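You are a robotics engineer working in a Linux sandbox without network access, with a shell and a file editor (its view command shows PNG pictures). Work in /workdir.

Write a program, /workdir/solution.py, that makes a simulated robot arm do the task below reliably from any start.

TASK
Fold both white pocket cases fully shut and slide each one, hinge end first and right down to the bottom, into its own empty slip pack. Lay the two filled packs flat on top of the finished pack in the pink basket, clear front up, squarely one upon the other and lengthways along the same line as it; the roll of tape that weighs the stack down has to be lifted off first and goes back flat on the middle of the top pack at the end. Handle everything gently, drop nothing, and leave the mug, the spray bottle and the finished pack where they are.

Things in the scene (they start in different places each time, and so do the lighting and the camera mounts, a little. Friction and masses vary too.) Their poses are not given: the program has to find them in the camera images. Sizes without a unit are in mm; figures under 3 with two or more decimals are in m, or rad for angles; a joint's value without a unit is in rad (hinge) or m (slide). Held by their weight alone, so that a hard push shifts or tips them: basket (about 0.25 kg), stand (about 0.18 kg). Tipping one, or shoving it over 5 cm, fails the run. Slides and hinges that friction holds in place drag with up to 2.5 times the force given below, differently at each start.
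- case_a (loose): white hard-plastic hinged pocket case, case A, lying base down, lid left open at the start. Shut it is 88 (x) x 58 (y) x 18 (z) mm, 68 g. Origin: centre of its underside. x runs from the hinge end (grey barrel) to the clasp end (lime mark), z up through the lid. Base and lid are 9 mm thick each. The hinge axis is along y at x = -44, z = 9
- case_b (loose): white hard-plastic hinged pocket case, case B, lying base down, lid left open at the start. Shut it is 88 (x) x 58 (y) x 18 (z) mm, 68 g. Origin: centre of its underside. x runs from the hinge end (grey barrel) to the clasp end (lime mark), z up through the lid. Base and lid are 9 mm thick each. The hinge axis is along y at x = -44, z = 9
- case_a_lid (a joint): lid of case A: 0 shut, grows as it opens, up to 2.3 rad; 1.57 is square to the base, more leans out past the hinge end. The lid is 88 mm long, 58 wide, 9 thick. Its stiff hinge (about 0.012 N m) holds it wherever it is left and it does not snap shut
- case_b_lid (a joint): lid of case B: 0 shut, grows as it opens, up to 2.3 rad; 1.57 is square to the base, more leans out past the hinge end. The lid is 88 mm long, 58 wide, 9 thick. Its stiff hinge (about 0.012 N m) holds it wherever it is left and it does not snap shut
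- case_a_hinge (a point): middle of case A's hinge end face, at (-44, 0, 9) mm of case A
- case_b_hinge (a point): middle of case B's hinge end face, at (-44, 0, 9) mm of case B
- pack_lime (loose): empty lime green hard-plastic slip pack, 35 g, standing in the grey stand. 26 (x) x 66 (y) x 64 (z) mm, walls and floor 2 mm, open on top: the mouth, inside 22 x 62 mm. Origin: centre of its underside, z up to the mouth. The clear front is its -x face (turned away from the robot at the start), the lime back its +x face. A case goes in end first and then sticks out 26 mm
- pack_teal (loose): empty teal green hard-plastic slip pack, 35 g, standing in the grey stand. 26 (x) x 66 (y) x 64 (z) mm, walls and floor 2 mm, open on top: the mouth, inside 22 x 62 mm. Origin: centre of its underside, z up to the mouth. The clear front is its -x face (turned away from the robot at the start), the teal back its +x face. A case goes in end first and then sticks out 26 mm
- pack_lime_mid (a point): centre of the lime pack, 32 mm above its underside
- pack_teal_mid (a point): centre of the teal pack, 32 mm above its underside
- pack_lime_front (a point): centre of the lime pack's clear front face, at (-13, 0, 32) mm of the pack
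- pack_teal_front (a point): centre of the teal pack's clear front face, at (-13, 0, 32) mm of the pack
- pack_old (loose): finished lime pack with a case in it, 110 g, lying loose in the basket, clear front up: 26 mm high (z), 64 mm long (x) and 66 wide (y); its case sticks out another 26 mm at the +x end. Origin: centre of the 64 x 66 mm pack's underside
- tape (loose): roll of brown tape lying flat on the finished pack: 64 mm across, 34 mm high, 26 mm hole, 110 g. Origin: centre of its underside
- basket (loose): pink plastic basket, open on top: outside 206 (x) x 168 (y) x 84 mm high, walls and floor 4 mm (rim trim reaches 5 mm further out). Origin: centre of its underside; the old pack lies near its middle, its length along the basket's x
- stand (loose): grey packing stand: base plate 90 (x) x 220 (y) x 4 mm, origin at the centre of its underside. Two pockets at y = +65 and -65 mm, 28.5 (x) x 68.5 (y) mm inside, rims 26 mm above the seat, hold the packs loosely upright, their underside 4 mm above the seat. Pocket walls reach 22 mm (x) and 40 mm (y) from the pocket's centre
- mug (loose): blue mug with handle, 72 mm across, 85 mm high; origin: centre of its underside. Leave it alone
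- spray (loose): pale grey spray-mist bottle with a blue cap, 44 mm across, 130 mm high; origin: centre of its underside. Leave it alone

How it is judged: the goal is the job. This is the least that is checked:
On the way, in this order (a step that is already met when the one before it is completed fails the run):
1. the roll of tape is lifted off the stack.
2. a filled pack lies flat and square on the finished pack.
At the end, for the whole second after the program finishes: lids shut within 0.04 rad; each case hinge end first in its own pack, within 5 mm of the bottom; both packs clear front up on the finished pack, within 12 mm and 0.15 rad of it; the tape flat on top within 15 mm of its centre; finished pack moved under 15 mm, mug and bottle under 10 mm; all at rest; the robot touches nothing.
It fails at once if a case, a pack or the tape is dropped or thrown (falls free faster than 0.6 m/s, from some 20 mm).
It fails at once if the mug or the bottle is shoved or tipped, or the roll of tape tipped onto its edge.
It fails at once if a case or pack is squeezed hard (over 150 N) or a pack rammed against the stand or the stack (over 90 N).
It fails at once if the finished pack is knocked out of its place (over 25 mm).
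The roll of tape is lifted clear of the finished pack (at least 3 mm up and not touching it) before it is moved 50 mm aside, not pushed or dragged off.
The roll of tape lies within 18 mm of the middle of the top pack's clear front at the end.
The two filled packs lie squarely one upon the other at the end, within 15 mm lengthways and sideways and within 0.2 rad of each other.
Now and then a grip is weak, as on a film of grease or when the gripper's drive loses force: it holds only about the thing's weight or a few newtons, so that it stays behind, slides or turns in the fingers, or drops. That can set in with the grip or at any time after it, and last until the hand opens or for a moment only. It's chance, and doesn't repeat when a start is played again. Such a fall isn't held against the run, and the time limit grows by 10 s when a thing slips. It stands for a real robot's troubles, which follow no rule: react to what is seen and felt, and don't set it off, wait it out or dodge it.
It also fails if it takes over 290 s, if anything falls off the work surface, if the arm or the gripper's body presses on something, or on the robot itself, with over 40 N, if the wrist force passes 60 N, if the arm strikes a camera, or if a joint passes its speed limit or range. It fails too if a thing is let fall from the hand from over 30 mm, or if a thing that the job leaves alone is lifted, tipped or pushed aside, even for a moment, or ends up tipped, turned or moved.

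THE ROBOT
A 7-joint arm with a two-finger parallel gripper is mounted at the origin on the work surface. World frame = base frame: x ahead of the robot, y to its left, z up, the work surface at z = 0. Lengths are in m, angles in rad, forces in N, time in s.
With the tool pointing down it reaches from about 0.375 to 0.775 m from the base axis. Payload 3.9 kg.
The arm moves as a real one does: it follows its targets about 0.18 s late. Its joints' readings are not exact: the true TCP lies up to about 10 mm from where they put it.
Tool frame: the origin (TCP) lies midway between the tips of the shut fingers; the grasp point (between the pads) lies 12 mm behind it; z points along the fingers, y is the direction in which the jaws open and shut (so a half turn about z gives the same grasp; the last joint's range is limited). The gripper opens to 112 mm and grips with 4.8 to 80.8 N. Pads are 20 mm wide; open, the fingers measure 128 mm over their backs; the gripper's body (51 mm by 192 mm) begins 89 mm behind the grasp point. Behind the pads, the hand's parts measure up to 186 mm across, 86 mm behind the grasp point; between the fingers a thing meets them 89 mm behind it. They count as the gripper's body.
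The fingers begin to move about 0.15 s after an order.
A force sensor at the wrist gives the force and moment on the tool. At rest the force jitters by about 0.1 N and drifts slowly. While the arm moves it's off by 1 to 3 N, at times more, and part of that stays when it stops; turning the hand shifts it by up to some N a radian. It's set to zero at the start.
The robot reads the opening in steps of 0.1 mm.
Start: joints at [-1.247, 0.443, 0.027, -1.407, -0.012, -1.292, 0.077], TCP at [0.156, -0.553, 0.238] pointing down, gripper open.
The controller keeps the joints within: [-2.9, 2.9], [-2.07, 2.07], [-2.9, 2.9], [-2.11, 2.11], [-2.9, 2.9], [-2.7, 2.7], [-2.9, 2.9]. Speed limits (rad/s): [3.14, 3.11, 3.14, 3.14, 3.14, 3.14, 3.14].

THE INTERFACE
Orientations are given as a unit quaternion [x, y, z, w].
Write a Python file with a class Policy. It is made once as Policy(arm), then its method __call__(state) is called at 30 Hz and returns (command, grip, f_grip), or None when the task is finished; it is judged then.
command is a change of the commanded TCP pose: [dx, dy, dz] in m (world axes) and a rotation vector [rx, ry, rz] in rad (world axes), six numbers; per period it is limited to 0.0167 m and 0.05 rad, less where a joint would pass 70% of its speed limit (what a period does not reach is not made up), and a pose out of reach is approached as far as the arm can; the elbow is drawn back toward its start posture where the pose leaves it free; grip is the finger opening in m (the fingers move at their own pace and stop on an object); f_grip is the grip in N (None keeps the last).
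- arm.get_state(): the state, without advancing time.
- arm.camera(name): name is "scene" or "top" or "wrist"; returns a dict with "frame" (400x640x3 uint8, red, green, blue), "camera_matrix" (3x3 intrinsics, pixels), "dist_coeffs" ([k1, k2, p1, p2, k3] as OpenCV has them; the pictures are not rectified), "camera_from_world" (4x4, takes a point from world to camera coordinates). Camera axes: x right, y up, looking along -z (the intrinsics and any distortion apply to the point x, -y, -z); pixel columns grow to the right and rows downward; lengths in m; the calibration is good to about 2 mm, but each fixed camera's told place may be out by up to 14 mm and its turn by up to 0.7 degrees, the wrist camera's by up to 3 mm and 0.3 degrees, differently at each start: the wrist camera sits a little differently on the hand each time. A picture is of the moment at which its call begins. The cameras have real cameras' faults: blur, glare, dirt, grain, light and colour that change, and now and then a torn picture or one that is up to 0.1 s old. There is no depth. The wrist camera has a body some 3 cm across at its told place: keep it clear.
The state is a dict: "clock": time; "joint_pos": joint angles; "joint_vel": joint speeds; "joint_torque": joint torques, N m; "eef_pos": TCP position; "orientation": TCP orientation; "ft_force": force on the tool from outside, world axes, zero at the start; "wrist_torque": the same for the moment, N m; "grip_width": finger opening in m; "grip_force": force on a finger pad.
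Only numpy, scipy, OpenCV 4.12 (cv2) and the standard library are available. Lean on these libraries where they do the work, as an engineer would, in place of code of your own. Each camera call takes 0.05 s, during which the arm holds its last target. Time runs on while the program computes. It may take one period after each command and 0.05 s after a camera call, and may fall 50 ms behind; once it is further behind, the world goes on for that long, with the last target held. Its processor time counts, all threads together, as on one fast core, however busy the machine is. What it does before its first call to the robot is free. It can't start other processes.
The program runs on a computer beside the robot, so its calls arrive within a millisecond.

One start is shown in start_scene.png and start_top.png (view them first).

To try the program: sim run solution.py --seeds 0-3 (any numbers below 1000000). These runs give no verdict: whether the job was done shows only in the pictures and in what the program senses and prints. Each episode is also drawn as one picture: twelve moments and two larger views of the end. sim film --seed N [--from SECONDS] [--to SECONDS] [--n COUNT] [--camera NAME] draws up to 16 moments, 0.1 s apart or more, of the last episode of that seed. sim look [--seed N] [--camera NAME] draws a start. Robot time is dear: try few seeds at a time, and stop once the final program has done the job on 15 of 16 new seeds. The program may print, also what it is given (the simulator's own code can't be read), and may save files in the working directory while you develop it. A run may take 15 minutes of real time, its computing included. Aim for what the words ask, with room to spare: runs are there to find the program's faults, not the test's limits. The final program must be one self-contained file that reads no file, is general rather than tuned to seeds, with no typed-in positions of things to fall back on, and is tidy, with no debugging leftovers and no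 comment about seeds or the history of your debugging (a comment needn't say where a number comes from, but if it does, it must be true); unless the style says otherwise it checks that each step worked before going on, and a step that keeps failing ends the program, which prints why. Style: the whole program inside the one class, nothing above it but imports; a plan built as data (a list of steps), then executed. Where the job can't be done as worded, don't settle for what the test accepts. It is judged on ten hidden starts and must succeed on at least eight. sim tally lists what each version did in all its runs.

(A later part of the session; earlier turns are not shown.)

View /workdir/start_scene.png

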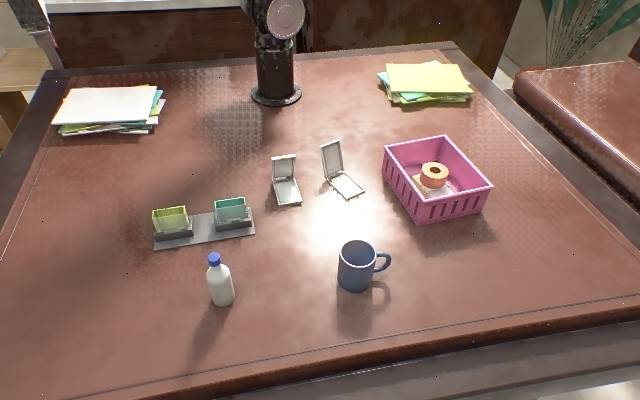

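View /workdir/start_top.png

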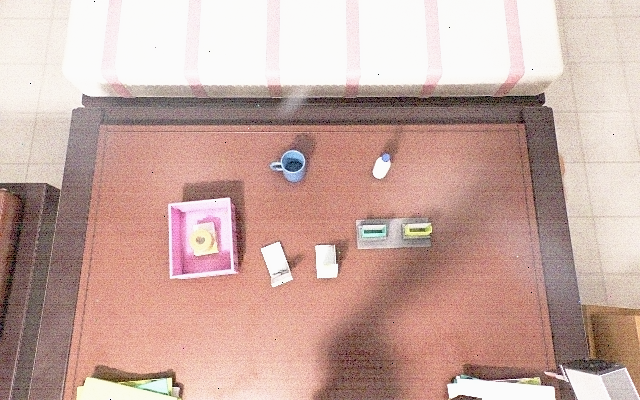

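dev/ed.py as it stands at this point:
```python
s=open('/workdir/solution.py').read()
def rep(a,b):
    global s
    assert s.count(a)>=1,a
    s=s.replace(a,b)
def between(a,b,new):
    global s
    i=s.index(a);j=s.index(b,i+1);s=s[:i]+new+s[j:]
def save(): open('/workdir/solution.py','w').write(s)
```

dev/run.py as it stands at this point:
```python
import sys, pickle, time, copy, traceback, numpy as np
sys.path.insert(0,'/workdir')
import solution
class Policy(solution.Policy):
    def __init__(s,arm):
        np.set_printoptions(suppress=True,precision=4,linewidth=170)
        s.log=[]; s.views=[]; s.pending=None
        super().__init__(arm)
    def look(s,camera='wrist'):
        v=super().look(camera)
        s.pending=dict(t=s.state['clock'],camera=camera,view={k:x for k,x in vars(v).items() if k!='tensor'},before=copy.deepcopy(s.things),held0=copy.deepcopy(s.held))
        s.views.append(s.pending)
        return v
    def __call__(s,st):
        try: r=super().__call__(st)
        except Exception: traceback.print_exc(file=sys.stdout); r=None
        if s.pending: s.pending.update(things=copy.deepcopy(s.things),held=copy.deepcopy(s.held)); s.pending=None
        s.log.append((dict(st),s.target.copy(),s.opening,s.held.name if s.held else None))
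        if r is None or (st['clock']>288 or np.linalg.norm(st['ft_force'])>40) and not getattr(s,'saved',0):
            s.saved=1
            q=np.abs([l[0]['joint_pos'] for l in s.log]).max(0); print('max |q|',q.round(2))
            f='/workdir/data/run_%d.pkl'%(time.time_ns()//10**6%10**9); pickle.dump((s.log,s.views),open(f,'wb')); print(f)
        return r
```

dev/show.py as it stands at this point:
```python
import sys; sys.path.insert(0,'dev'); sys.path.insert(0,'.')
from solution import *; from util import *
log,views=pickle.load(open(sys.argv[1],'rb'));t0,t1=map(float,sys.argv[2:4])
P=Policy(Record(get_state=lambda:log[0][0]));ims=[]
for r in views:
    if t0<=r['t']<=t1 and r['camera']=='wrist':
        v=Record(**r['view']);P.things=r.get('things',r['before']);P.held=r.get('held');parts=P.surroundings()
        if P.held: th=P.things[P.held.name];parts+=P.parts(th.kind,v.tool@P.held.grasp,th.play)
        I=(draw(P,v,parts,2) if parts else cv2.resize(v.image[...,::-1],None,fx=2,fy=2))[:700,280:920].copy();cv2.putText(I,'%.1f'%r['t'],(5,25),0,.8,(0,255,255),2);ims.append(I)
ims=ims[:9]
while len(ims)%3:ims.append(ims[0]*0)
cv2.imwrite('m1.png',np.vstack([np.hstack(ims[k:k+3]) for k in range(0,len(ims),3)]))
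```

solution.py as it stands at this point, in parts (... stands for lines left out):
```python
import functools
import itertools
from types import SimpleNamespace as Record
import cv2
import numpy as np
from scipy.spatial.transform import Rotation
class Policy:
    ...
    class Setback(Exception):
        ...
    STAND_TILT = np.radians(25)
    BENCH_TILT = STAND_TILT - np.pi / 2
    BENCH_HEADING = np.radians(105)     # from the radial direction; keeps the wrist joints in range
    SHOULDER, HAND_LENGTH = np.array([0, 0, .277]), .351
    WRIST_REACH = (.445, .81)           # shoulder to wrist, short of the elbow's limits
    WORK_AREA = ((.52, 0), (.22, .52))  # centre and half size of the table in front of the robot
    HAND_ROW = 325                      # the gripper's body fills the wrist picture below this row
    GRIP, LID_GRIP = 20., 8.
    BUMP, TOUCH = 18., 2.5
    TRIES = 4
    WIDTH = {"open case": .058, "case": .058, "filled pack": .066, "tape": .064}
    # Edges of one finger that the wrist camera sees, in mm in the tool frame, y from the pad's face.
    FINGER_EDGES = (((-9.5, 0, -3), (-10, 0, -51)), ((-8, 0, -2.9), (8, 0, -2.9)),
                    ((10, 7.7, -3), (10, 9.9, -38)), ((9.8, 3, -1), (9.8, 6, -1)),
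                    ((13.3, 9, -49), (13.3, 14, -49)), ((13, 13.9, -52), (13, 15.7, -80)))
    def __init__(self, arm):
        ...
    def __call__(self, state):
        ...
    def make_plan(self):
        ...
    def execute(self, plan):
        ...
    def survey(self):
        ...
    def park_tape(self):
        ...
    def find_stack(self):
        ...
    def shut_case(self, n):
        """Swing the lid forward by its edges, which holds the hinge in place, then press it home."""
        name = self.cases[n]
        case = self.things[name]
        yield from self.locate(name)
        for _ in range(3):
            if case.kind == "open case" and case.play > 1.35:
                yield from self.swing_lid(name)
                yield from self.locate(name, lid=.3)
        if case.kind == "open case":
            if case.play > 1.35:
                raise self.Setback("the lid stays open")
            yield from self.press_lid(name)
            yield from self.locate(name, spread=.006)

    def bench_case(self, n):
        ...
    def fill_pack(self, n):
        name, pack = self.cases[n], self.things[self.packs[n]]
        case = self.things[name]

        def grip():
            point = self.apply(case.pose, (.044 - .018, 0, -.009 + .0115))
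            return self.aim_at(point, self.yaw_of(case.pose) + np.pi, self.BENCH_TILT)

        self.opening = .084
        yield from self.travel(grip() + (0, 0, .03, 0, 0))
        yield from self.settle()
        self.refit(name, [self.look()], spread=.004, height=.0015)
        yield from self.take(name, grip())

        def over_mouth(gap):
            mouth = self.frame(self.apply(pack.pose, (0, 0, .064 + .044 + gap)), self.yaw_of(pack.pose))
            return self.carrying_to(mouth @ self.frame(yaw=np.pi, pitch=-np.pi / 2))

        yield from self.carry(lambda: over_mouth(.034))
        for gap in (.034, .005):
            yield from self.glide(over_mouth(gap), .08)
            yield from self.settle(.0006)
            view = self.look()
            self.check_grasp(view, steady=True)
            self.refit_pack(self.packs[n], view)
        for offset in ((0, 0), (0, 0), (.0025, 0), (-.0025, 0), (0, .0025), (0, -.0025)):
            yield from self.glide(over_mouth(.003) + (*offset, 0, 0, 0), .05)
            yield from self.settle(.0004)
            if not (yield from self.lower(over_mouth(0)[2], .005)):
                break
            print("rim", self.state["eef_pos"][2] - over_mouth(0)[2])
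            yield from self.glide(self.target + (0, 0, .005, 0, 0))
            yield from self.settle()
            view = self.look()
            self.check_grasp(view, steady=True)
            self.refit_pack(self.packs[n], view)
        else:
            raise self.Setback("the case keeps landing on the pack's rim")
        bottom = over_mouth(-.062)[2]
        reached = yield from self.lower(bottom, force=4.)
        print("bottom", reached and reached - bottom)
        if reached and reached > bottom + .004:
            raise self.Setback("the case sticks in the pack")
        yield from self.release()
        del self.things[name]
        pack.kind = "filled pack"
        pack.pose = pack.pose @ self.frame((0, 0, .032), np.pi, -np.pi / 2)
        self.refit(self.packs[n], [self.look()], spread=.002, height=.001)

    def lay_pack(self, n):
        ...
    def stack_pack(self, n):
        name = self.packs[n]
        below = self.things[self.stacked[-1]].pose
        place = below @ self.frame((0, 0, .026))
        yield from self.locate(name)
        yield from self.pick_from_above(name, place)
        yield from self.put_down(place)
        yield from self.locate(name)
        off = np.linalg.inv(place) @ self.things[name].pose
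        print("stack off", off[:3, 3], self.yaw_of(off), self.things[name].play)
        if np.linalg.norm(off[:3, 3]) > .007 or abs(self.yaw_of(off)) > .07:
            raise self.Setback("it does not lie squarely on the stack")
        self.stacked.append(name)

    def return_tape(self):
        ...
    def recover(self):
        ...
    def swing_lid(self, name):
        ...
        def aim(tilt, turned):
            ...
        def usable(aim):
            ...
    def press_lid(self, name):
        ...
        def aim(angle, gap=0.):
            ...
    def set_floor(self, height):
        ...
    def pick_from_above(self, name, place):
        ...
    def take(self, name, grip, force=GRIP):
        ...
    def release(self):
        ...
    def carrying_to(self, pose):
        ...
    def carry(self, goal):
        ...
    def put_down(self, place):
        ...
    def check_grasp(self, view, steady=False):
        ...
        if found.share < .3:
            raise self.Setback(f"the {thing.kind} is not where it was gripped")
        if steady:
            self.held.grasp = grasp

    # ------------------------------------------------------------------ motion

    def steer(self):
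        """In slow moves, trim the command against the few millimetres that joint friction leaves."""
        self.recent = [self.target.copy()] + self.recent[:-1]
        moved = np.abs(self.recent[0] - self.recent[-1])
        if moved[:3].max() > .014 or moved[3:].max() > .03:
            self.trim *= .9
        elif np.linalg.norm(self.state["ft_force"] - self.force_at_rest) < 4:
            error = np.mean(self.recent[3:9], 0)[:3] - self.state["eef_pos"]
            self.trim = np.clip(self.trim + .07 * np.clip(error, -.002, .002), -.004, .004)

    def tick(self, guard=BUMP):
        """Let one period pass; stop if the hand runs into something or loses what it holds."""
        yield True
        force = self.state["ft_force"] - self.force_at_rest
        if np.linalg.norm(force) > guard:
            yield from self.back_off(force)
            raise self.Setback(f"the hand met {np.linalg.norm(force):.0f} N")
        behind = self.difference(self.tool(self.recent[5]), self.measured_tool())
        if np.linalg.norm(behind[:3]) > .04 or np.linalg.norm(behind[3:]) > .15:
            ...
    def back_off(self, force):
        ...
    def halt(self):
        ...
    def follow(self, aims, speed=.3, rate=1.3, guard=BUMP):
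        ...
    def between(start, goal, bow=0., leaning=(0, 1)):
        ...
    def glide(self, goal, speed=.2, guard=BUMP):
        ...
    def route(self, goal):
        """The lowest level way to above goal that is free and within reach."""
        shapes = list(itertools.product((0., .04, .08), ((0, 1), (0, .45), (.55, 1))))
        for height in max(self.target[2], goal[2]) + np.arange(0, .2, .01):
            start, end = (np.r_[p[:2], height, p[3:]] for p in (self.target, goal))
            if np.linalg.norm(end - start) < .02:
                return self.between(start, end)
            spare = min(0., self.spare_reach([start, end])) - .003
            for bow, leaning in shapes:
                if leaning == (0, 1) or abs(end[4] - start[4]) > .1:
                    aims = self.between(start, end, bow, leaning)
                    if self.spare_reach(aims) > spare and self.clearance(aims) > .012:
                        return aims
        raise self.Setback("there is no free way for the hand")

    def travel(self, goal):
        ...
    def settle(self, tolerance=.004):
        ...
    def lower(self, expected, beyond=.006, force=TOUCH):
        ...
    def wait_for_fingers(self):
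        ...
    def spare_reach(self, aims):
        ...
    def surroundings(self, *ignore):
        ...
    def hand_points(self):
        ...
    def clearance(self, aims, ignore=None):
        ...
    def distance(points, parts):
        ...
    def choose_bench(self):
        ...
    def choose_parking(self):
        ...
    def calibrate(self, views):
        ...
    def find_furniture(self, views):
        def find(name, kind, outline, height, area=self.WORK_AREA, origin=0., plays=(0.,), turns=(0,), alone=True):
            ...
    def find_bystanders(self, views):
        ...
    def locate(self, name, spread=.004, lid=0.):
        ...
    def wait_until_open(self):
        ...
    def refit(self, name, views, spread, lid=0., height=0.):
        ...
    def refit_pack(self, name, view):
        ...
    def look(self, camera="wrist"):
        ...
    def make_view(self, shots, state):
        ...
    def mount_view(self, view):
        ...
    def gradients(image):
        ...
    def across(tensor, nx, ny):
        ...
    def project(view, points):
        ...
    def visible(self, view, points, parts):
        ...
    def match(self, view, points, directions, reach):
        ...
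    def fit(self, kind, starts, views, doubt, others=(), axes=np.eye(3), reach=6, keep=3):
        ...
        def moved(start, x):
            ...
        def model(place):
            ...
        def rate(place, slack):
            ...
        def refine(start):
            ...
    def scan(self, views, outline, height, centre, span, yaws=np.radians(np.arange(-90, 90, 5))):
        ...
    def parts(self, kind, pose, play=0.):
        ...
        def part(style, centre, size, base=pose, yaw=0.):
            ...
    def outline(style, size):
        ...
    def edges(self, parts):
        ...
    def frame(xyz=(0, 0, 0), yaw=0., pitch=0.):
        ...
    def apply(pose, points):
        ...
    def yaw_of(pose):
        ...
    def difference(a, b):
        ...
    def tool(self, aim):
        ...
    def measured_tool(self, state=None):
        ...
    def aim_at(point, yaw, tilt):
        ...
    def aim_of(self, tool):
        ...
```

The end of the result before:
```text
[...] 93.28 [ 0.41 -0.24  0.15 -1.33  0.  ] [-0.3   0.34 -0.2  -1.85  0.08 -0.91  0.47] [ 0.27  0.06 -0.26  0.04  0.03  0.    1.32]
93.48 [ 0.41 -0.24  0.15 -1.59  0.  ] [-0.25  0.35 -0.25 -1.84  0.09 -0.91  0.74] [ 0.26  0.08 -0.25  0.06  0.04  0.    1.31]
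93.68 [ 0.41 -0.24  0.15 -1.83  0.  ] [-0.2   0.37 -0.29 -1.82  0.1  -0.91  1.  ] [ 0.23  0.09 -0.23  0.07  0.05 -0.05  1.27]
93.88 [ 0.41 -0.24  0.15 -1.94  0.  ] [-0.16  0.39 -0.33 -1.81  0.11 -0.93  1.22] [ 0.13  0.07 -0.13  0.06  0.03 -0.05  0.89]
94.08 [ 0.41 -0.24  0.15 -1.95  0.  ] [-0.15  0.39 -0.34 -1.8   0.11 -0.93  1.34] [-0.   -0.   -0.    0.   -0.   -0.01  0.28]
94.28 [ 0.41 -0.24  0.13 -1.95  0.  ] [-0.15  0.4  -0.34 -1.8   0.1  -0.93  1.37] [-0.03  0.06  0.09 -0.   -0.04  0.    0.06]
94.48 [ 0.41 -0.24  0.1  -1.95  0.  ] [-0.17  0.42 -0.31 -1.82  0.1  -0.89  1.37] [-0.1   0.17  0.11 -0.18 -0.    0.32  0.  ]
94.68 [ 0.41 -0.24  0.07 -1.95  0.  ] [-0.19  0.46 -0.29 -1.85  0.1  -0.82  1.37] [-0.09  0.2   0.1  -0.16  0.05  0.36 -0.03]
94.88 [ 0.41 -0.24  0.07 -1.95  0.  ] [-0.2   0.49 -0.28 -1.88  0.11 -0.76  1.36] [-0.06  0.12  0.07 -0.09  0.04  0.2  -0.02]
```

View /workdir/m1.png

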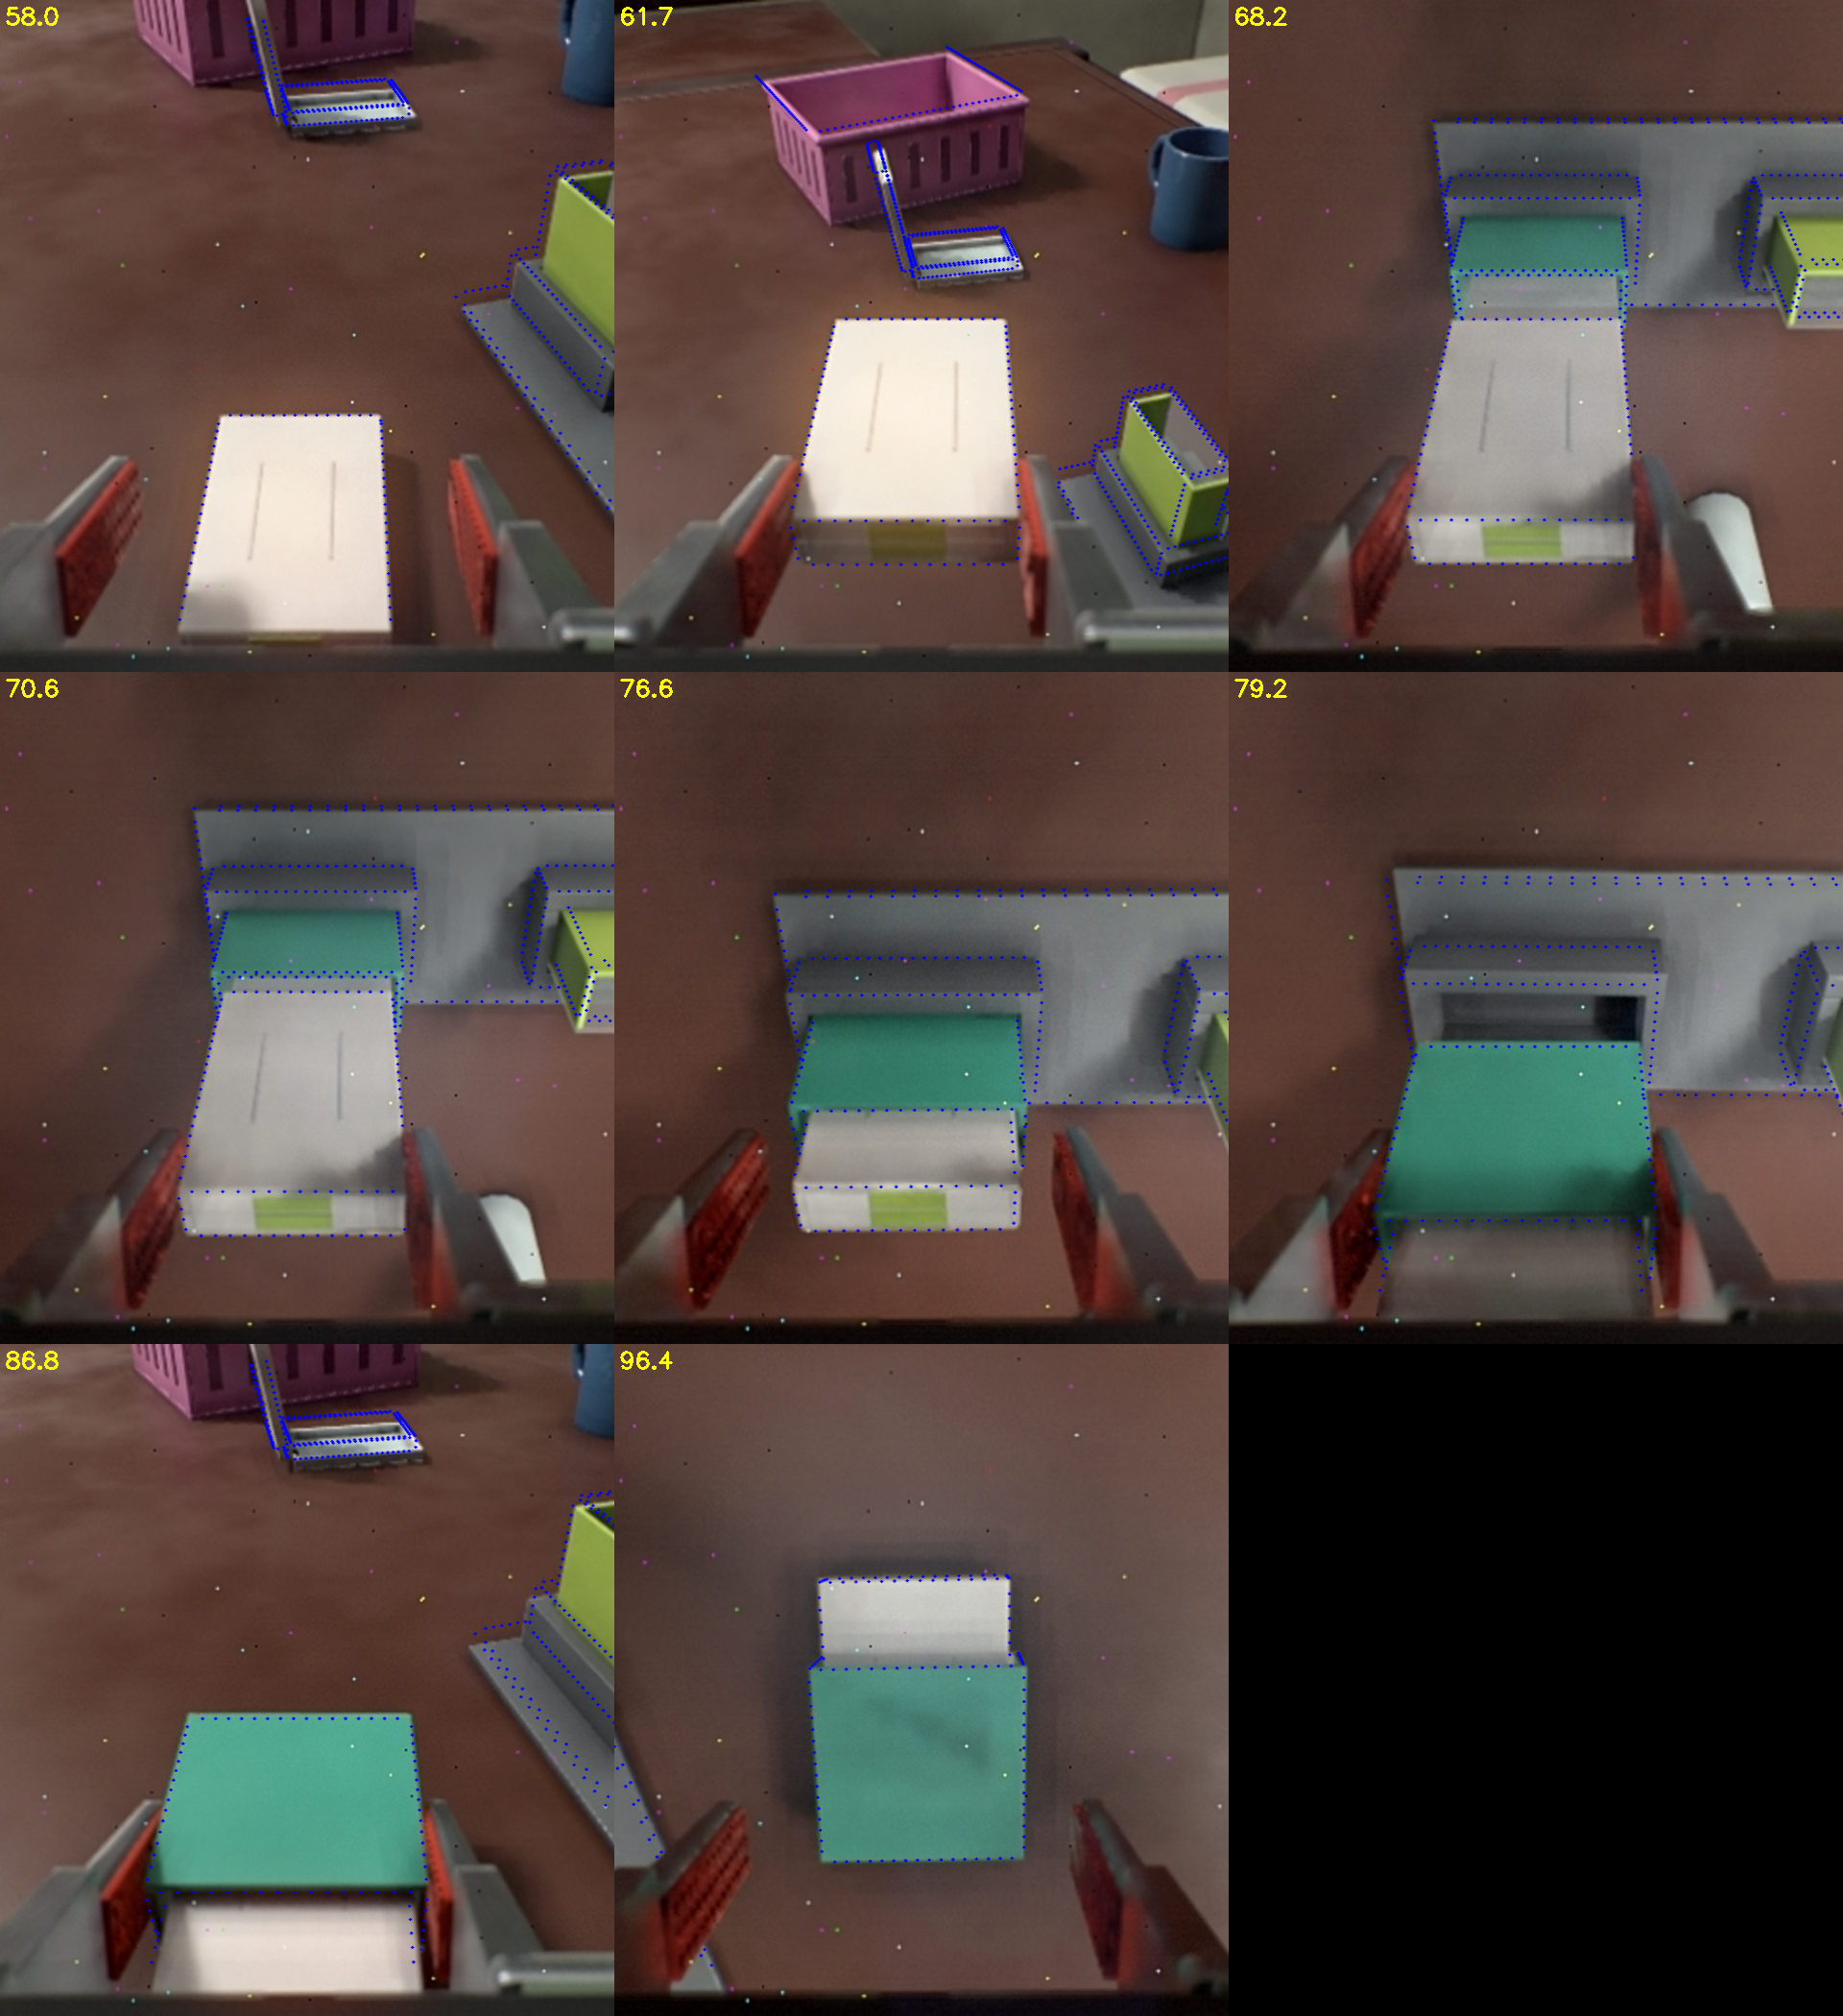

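```bash
cd /workdir; python3 - <<'EOF'
import sys; sys.path.insert(0,'dev')
from ed import *
rep("mouth @ self.frame(yaw=np.pi, pitch=-np.pi / 2)","mouth @ self.frame(pitch=-np.pi / 2)")
rep("self.frame((0, 0, .032), np.pi, -np.pi / 2)","self.frame((0, 0, .032), pitch=-np.pi / 2)")
between("    def steer(self)","    def tick",'''    def steer(self):
        """Trim the command: give way to contact, and in slow moves make up for joint friction."""
        self.recent = [self.target.copy()] + self.recent[:-1]
        moved = np.abs(self.recent[0] - self.recent[-1])
        force = self.state["ft_force"] - self.force_at_rest
        if moved[:3].max() > .014 or moved[3:].max() > .03:
            self.trim *= .9
        elif np.linalg.norm(force) > 4:
            self.trim += 2e-5 * force
        else:
            self.trim += .07 * np.clip(np.mean(self.recent[3:9], 0)[:3] - self.state["eef_pos"], -.002, .002)
        self.trim = np.clip(self.trim, -.004, .004)

''')
between("        shapes = list(","        raise self.Setback(\"there is no free way",'''        for height in max(self.target[2], goal[2]) + np.arange(0, .2, .01):
            start, end = (np.r_[p[:2], height, p[3:]] for p in (self.target, goal))
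            if np.linalg.norm(end - start) < .02:
                return self.between(start, end)
            leanings = ((0, 1), (0, .5), (.5, 1), (0, .25), (.75, 1)) if abs(end[4] - start[4]) > .3 else ((0, 1),)
            spare = min(.02, self.spare_reach([start, end])) - .003
            for bow in (0., .04, .08):
                aims = max((self.between(start, end, bow, leaning) for leaning in leanings),
                           key=lambda aims: min(self.spare_reach(aims), spare))
                if self.spare_reach(aims) > min(spare, 0) and self.clearance(aims) > .012:
                    return aims
''')
rep("self.refit(name, [self.look()], spread=.004, height=.0015)","self.refit(name, [self.look()], spread=.007, height=.0015)")
rep('''        yield from self.locate(name)
        yield from self.pick_from_above(name, place)''','''        yield from self.locate(name, spread=.007)
        yield from self.pick_from_above(name, place)''')
rep("BUMP, TOUCH = 18., 2.5","BUMP, TOUCH = 22., 2.5")
rep("grip() + (0, 0, .03, 0, 0)","grip() + np.r_[.02 * case.pose[:2, 0], .02, 0, 0]")
save()
EOF
sim run dev/run.py --seeds 1-2
```

```text
seed 1: ran (195.05 s, 2.13 s of it while the program computed)
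  peaks (forces smoothed over 0.04 s; joint_speed as a share of its limit): {'wrist_N': 17.75, 'joint_speed': 0.68}
  printed:
       9.8 s  done: survey the table
    refit tape [-2.4 -2.7  0. ] 0.0 0.0 0.64
    grasp tape [-0.1 -0.1 -0.8] [0.    0.008 0.   ] 0.59
    grasp tape [-0.1  0.1 -0.5] [ 0.     0.005 -0.   ] 0.7
    put tape 0.0011489468786828987
    refit tape [-0.1  0.1  0. ] 0.0 0.0 0.84
      23.8 s  done: lift the tape off
    refit finished pack [-1.1 -1.5  0. ] 0.001 -0.0007 0.74
      26.3 s  done: find the finished pack
    refit case A [ 1.5 -0.2  0. ] 0.004 1.8687 0.82
    refit case A [ 2.8 -0.5  0. ] -0.008 0.727 0.9
    lid height 0.023532609024027654 0.0042045579160283515
    refit case A [-1.7 -0.7  0. ] 0.001 0.0 0.76
      42.6 s  done: shut case 1
    grasp case A [ 0.2  0.4 -0. ] [0.    0.007 0.001] 0.86
    grasp case A [ 0.4  0.5 -0.7] [-0.     0.003  0.001] 0.86
    put case A 0.00030019356116416963
      51.8 s  done: put case 1 on the bench
    refit case A [-4.2 -5.2 -2.8] 0.0 0.0 0.89
    grasp case A [-1.7  0.1  0.1] [-0.    -0.009 -0.001] 0.84
    grasp case A [-0.7  0.2 -0.5] [-0.    -0.004 -0.001] 0.72
    pack [1.  0.5 1.8] -0.007 0.74 0.88
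    grasp case A [-0.5  0.   0.1] [-0.    -0.01  -0.001] 0.75
    pack [-0.2 -0.6  0.2] -0.001 0.77 0.74
    resync [ 0.0015 -0.0005  0.0034  0.0002 -0.0168  0.005 ]
    bottom 0.000453539349177412
    refit right pack [-2.   1.2  0.3] -0.001 -0.0012 0.79
      73.1 s  done: slide case 1 into its pack
    grasp right pack [ 0.7  0.1 -1.2] [0.    0.014 0.   ] 0.78
    grasp right pack [ 1.7  0.2 -0.3] [0.    0.008 0.001] 0.75
    put right pack -0.0030813150603167874
      85.5 s  done: lay pack 1 flat
    resync [ 0.0001  0.0007 -0.0009  0.0216 -0.0069 -0.0081]
    refit right pack [4.5 6.2 0. ] -0.012 -0.0 0.79
    grasp right pack [ 1.6  0.7 -0.8] [-0.    -0.002  0.002] 0.77
    grasp right pack [ 1.4  0.5 -0.3] [-0.     0.001  0.002] 0.75
    put right pack 0.0024053994994960026
    refit right pack [-0.5 -0.4  0. ] -0.001 0.0 0.8
    stack off [-0.0006 -0.0004  0.    ] -0.0012579279128842474 7.940372276365444e-07
     104.2 s  done: stack pack 1
    refit case B [0. 0. 0.] 0.005 1.7596 0.86
    refit case B [1.  0.2 0. ] -0.005 0.7091 0.81
    lid height 0.024454407680703553 0.005532609024027656
    refit case B [-1.3 -0.4  0. ] 0.003 0.0 0.74
     119.9 s  done: shut case 2
    grasp case B [-0.1  0.4  0.3] [0.    0.007 0.001] 0.82
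    grasp case B [ 0.3  0.5 -0.2] [ 0.     0.002 -0.   ] 0.81
    put case B -0.0005928470968128968
     129.8 s  done: put case 2 on the bench
    refit case B [-4.  -4.9 -3.8] 0.002 0.0 0.86
    resync [ 0.0012  0.0017 -0.0001  0.0053 -0.0089  0.0084]
    grasp case B [ 0.3 -0.2  0.2] [ 0.    -0.003 -0.002] 0.84
    grasp case B [ 0.6  0.2 -0.1] [-0.    -0.    -0.001] 0.82
    pack [0.3 0.4 1. ] -0.006 0.78 0.91
    grasp case B [-0.2 -0.   0. ] [ 0.    -0.008 -0.001] 0.86
    pack [-0.2 -0.3  0.1] 0.002 0.78 0.84
    bottom -0.000392399125524856
    refit left pack [ 0.5 -0.2  0.3] -0.003 -0.0008 0.84
     152.2 s  done: slide case 2 into its pack
    grasp left pack [ 0.8  0.5 -0.8] [-0.     0.021  0.001] 0.62
    grasp left pack [1.7 0.5 0.5] [-0.     0.016 -0.001] 0.64
    put left pack -0.0018841531139796967
     163.1 s  done: lay pack 2 flat
    resync [-0.0002 -0.0001  0.0001  0.0128  0.002  -0.0111]
    refit left pack [4.7 8.8 0. ] -0.0 -0.0003 0.78
    grasp left pack [ 1.5  0.6 -0.7] [-0.    -0.     0.001] 0.8
    grasp left pack [ 1.   0.4 -0.1] [-0.     0.004  0.   ] 0.79
    put left pack 0.0024430193382018878
    refit left pack [-0.9 -0.5  0. ] 0.001 -0.0005 0.87
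    stack off [-0.0009 -0.0004  0.    ] 0.0005104989624923702 -0.0004688441595597805
     181.2 s  done: stack pack 2
    refit tape [ 0.5 -0.1  0. ] 0.0 0.0 0.83
    grasp tape [-0.   0.1 -0.1] [ 0.     0.007 -0.   ] 0.6
    grasp tape [-0.1  0.  -0.2] [-0.     0.004  0.   ] 0.52
    put tape -0.0009725613851475773
    refit tape [-0.3  1.5  0. ] 0.0 0.0 0.72
    tape off [-0.0003  0.0015  0.    ]
     193.6 s  done: put the tape back
    max |q| [1.56 1.33 0.75 2.03 0.64 2.39 2.44]
    /workdir/data/run_222960032.pkl
seed 2: ran (191.91 s, 2.33 s of it while the program computed)
  peaks (forces smoothed over 0.04 s; joint_speed as a share of its limit): {'wrist_N': 16.31, 'joint_speed': 0.68}
  printed:
       9.8 s  done: survey the table
    refit tape [-3.2 -1.3  0. ] 0.0 0.0 0.74
    grasp tape [-0.3  0.2 -0.6] [ 0.  0. -0.] 0.7
    grasp tape [-0.2  0.4 -0.5] [ 0.     0.002 -0.   ] 0.71
    put tape 0.0013293880775039103
    refit tape [-0.2 -0.2  0. ] 0.0 0.0 0.76
      24.0 s  done: lift the tape off
    refit finished pack [-0.7  0.2  0. ] 0.001 0.0001 0.66
      26.4 s  done: find the finished pack
    refit case B [ 0.7 -0.6  0. ] 0.004 1.8031 0.91
    refit case B [ 3.5 -1.7  0. ] -0.005 0.7146 0.86
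    lid height 0.023574974091167003 0.003811074187022692
    refit case B [-0.5 -0.1  0. ] 0.008 0.0 0.79
      42.7 s  done: shut case 1
    grasp case B [-0.3  0.5 -0.2] [ 0.    -0.002  0.001] 0.88
    grasp case B [-0.5  0.6  0. ] [0.    0.006 0.   ] 0.88
    put case B 0.0004397106733893298
      52.1 s  done: put case 1 on the bench
    refit case B [-4.2 -4.4 -2.8] -0.004 0.0 0.74
    grasp case B [0.1 0.1 0.4] [-0.    -0.003 -0.002] 0.84
    grasp case B [-0.2 -0.2 -0.1] [-0.     0.003 -0.002] 0.81
    pack [2.1 1.5 0.8] -0.02 0.85 0.81
    grasp case B [-0.2  0.1  0.1] [-0.    -0.004 -0.002] 0.73
    pack [-0.2  0.2  0.3] -0.006 0.87 0.78
    bottom 0.0005320537334063818
    refit right pack [0.8 0.2 0.9] -0.006 0.0001 0.83
      72.9 s  done: slide case 1 into its pack
    grasp right pack [ 0.3  0.6 -0.6] [ 0.     0.006 -0.   ] 0.86
    resync [-0.0007  0.0007  0.0011  0.0072 -0.0085  0.0047]
    grasp right pack [-0.7  0.7  0.2] [-0.     0.    -0.001] 0.71
    put right pack -0.0008094380036569489
      83.0 s  done: lay pack 1 flat
    resync [-0.      0.0005 -0.0002  0.0154 -0.0027 -0.0081]
    refit right pack [3.7 5.9 0. ] -0.009 -0.0005 0.72
    grasp right pack [ 1.2  0.8 -0.3] [ 0.    -0.002  0.003] 0.73
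    grasp right pack [ 1.5  0.7 -0.1] [-0.    -0.007  0.002] 0.79
    put right pack 0.0020956383432759185
    refit right pack [-0.2 -0.6  0. ] -0.008 -0.0002 0.77
    stack off [-0.0001 -0.0006  0.    ] -0.008149060238855012 -0.00023360817027998987
     101.4 s  done: stack pack 1
    refit case A [ 0.1 -0.7  0. ] 0.009 1.9201 0.84
    refit case A [2.4 2.1 0. ] -0.003 1.0213 0.91
    lid height 0.023896976175663526 0.005574974091167004
    refit case A [-0.2 -0.6  0. ] -0.005 0.0 0.84
     117.0 s  done: shut case 2
    grasp case A [-0.1  0.4 -0.4] [-0.    -0.003  0.   ] 0.88
    grasp case A [-0.4  0.6 -0.2] [0.    0.006 0.   ] 0.88
    put case A 0.00014931985369474703
     126.8 s  done: put case 2 on the bench
    refit case A [-4.2 -4.4 -2.8] -0.003 0.0 0.77
    grasp case A [-0.2 -0.2 -0.1] [-0.    -0.002 -0.002] 0.88
    grasp case A [ 0.1 -0.2 -0.3] [ 0.    -0.004 -0.003] 0.84
    pack [1.4 0.5 1.4] -0.022 0.85 0.84
    grasp case A [ 0.   0.  -0.1] [ 0.    -0.005 -0.002] 0.8
    pack [ 0.2 -0.   0.3] -0.009 0.89 0.78
    bottom -0.0003610935486175748
    refit left pack [-1.3  0.5  0.8] -0.004 -0.0009 0.87
     149.2 s  done: slide case 2 into its pack
    resync [ 0.0009  0.0009  0.0003  0.0043 -0.0101  0.0068]
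    grasp left pack [ 1.5  0.3 -0.4] [-0.     0.001 -0.   ] 0.57
    grasp left pack [0.3 0.6 0. ] [-0.     0.002  0.   ] 0.44
    put left pack -0.002801548482780466
     159.7 s  done: lay pack 2 flat
    resync [ 0.      0.0001 -0.0001  0.0134 -0.0029 -0.0107]
    refit left pack [5.4 9.  0. ] -0.002 -0.0007 0.63
    grasp left pack [1.4 0.7 0. ] [ 0.    -0.001  0.002] 0.76
    grasp left pack [ 1.6  0.5 -0. ] [ 0.    -0.007  0.001] 0.83
    put left pack 0.0021899526455773782
    refit left pack [-0.6 -0.8  0. ] -0.002 -0.0004 0.79
    stack off [-0.0004 -0.0009  0.    ] -0.002089828169889015 -0.0003960064382698262
     178.0 s  done: stack pack 2
    refit tape [ 0.5 -0.2  0. ] 0.0 0.0 0.78
    grasp tape [ 0.   0.5 -0.3] [ 0.     0.002 -0.   ] 0.68
    grasp tape [-0.3  0.3 -0.4] [-0.    -0.001 -0.   ] 0.7
    put tape -0.001220684635511629
    refit tape [-0.1  0.5  0. ] 0.0 0.0 0.72
    tape off [-0.0001  0.0005  0.    ]
     190.4 s  done: put the tape back
    max |q| [1.63 1.37 0.74 2.03 0.64 2.39 2.44]
    /workdir/data/run_222961635.pkl
seed 1 drawn, picture: /workdir/pics/film_19_1.png
seed 2 drawn, picture: /workdir/pics/film_19_2.png
2 run
```

View /workdir/pics/film_19_2.png

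```bash
cd /workdir; python3 dev/show.py data/run_222961635.pkl 136 186; python3 - <<EOF
import pickle,numpy as np
np.set_printoptions(suppress=True,precision=1,linewidth=170)
for f in ('data/run_222960032.pkl','data/run_222961635.pkl'):
  log,_=pickle.load(open(f,'rb'));last=-9
  F=np.array([l[0]['ft_force'] for l in log]);n=np.linalg.norm(F,axis=1)
  for i in range(len(log)):
    if n[i]>6 and n[i]==n[max(0,i-30):i+30].max(): print('%.1f'%log[i][0]['clock'],F[i],log[i][3],(log[i][0]['eef_pos']*1000))
  print()
EOF
```

View /workdir/m1.png

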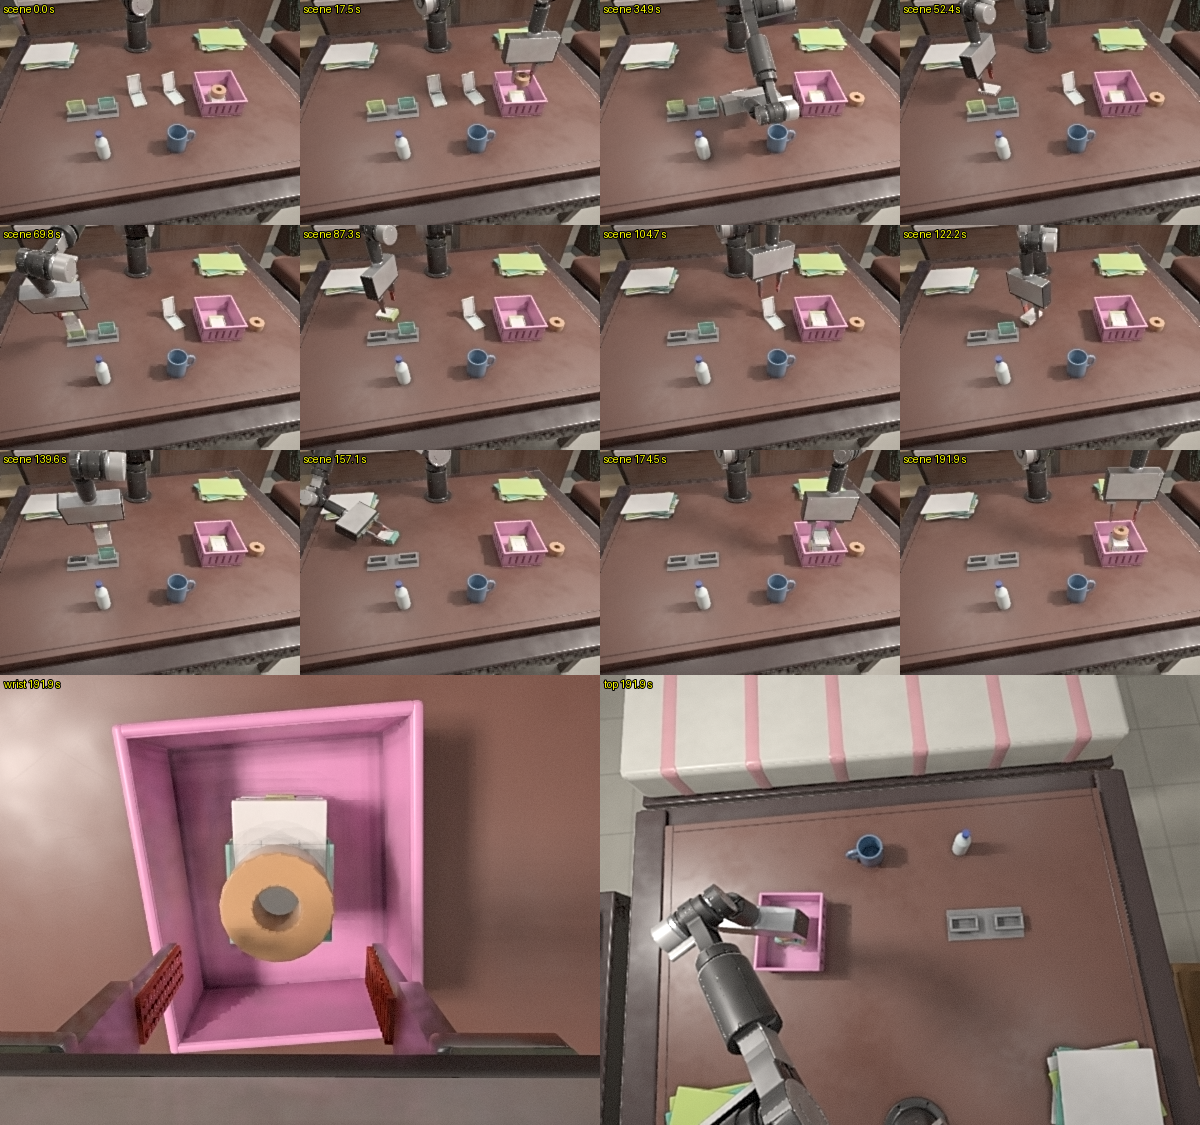

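```text
33.0 [-2.   1.8  6.9] case A [445.7 -13.8  67.1]
34.2 [ 5.7 -1.1  6.1] case A [486.2 -25.   56.7]
41.1 [2.9 3.1 7.6] None [518.  -35.1  23.4]
51.0 [-2.9  3.1  9.3] None [ 408.7 -251.8    8.5]
57.4 [-2.2 -3.3  6.1] None [ 395.5 -279.5   12.8]
66.6 [0.6 1.  7. ] case A [ 552.4 -331.   145.2]
84.4 [-5.2  0.4  8.2] right pack [ 407.7 -255.9   15.1]
93.5 [-3.4  4.3 17.3] None [ 408.7 -256.5    8.8]
111.2 [ 5.6 -0.8  5.5] case B [552.4 112.8  54.4]
118.4 [2.3 2.  6. ] None [580.4 104.4  24.2]
129.0 [-2.5  3.1 14.1] None [ 408.7 -251.8    8.4]
135.3 [-3.2 -5.8  9.2] None [ 395.8 -279.3   12.6]
137.3 [-1.6 -3.1  6.4] case B [ 395.9 -281.5   15.4]
162.2 [-5.3  0.8  7.1] None [ 407.8 -255.9   17.1]
171.0 [-4.5  5.3 19.3] left pack [ 408.9 -254.     9.8]

32.7 [-1.3 -1.   9.2] case B [430.8 -66.9  63.5]
34.3 [4.3 0.3 6. ] case B [483.6 -56.5  54.1]
41.1 [ 1.2 -3.7  7.5] None [515.4 -57.7  23.3]
51.1 [-0.5  2.5 10.5] None [ 387.1 -283.8    8.5]
57.5 [-2.1 -3.2  5.1] None [ 372.2 -309.6   12.9]
72.1 [-0.5 -2.4  5.8] case B [ 536.8 -328.    83.8]
82.0 [-3.8 -0.2  6. ] None [ 386.  -288.    17.3]
91.0 [-2.7  4.7 17.5] None [ 385.6 -288.3    8.9]
108.5 [3.4 1.7 7.5] case A [486.6 109.4  65.4]
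115.5 [1.2 3.8 4.8] None [529.6 120.2  23.7]
125.9 [-1.9  3.9 14. ] None [ 386.9 -283.6    8.1]
132.2 [-2.3 -3.3  5.3] None [ 372.2 -309.5   12.8]
158.8 [-4.6  0.9  6. ] None [ 386.  -287.7   16. ]
167.6 [-2.7  4.4 17.3] None [ 387.3 -285.2    9.2]
```

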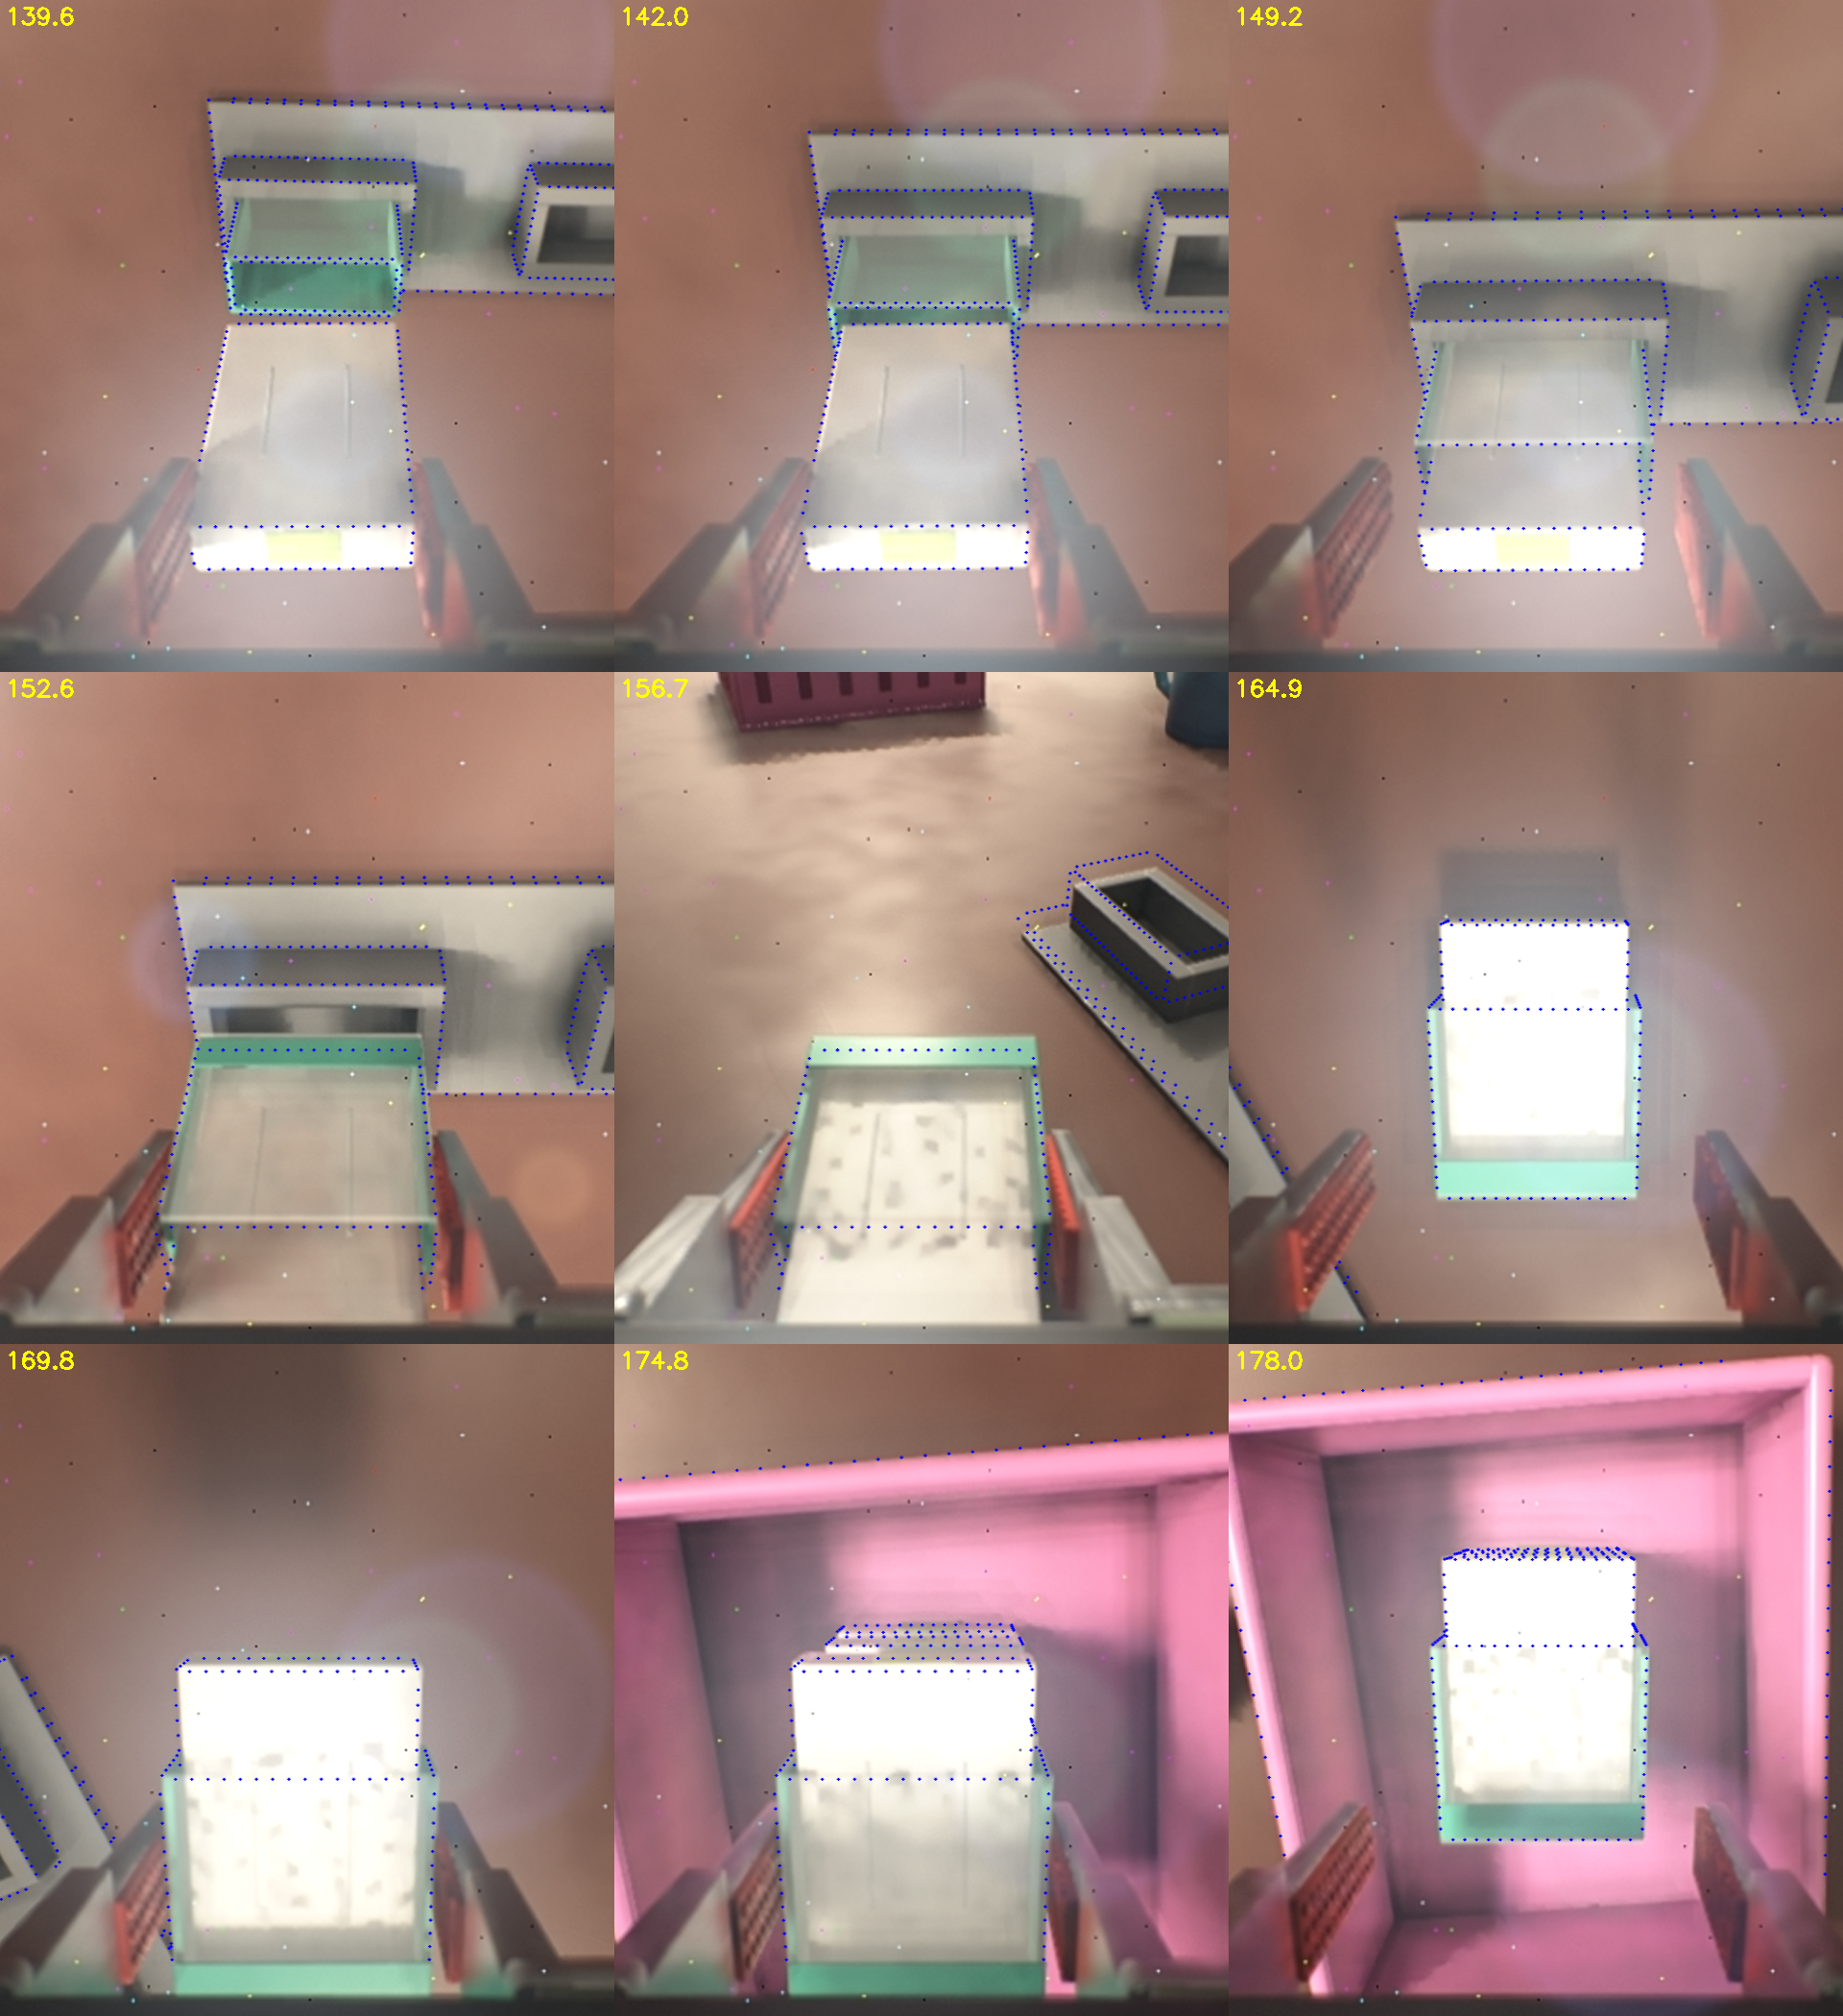

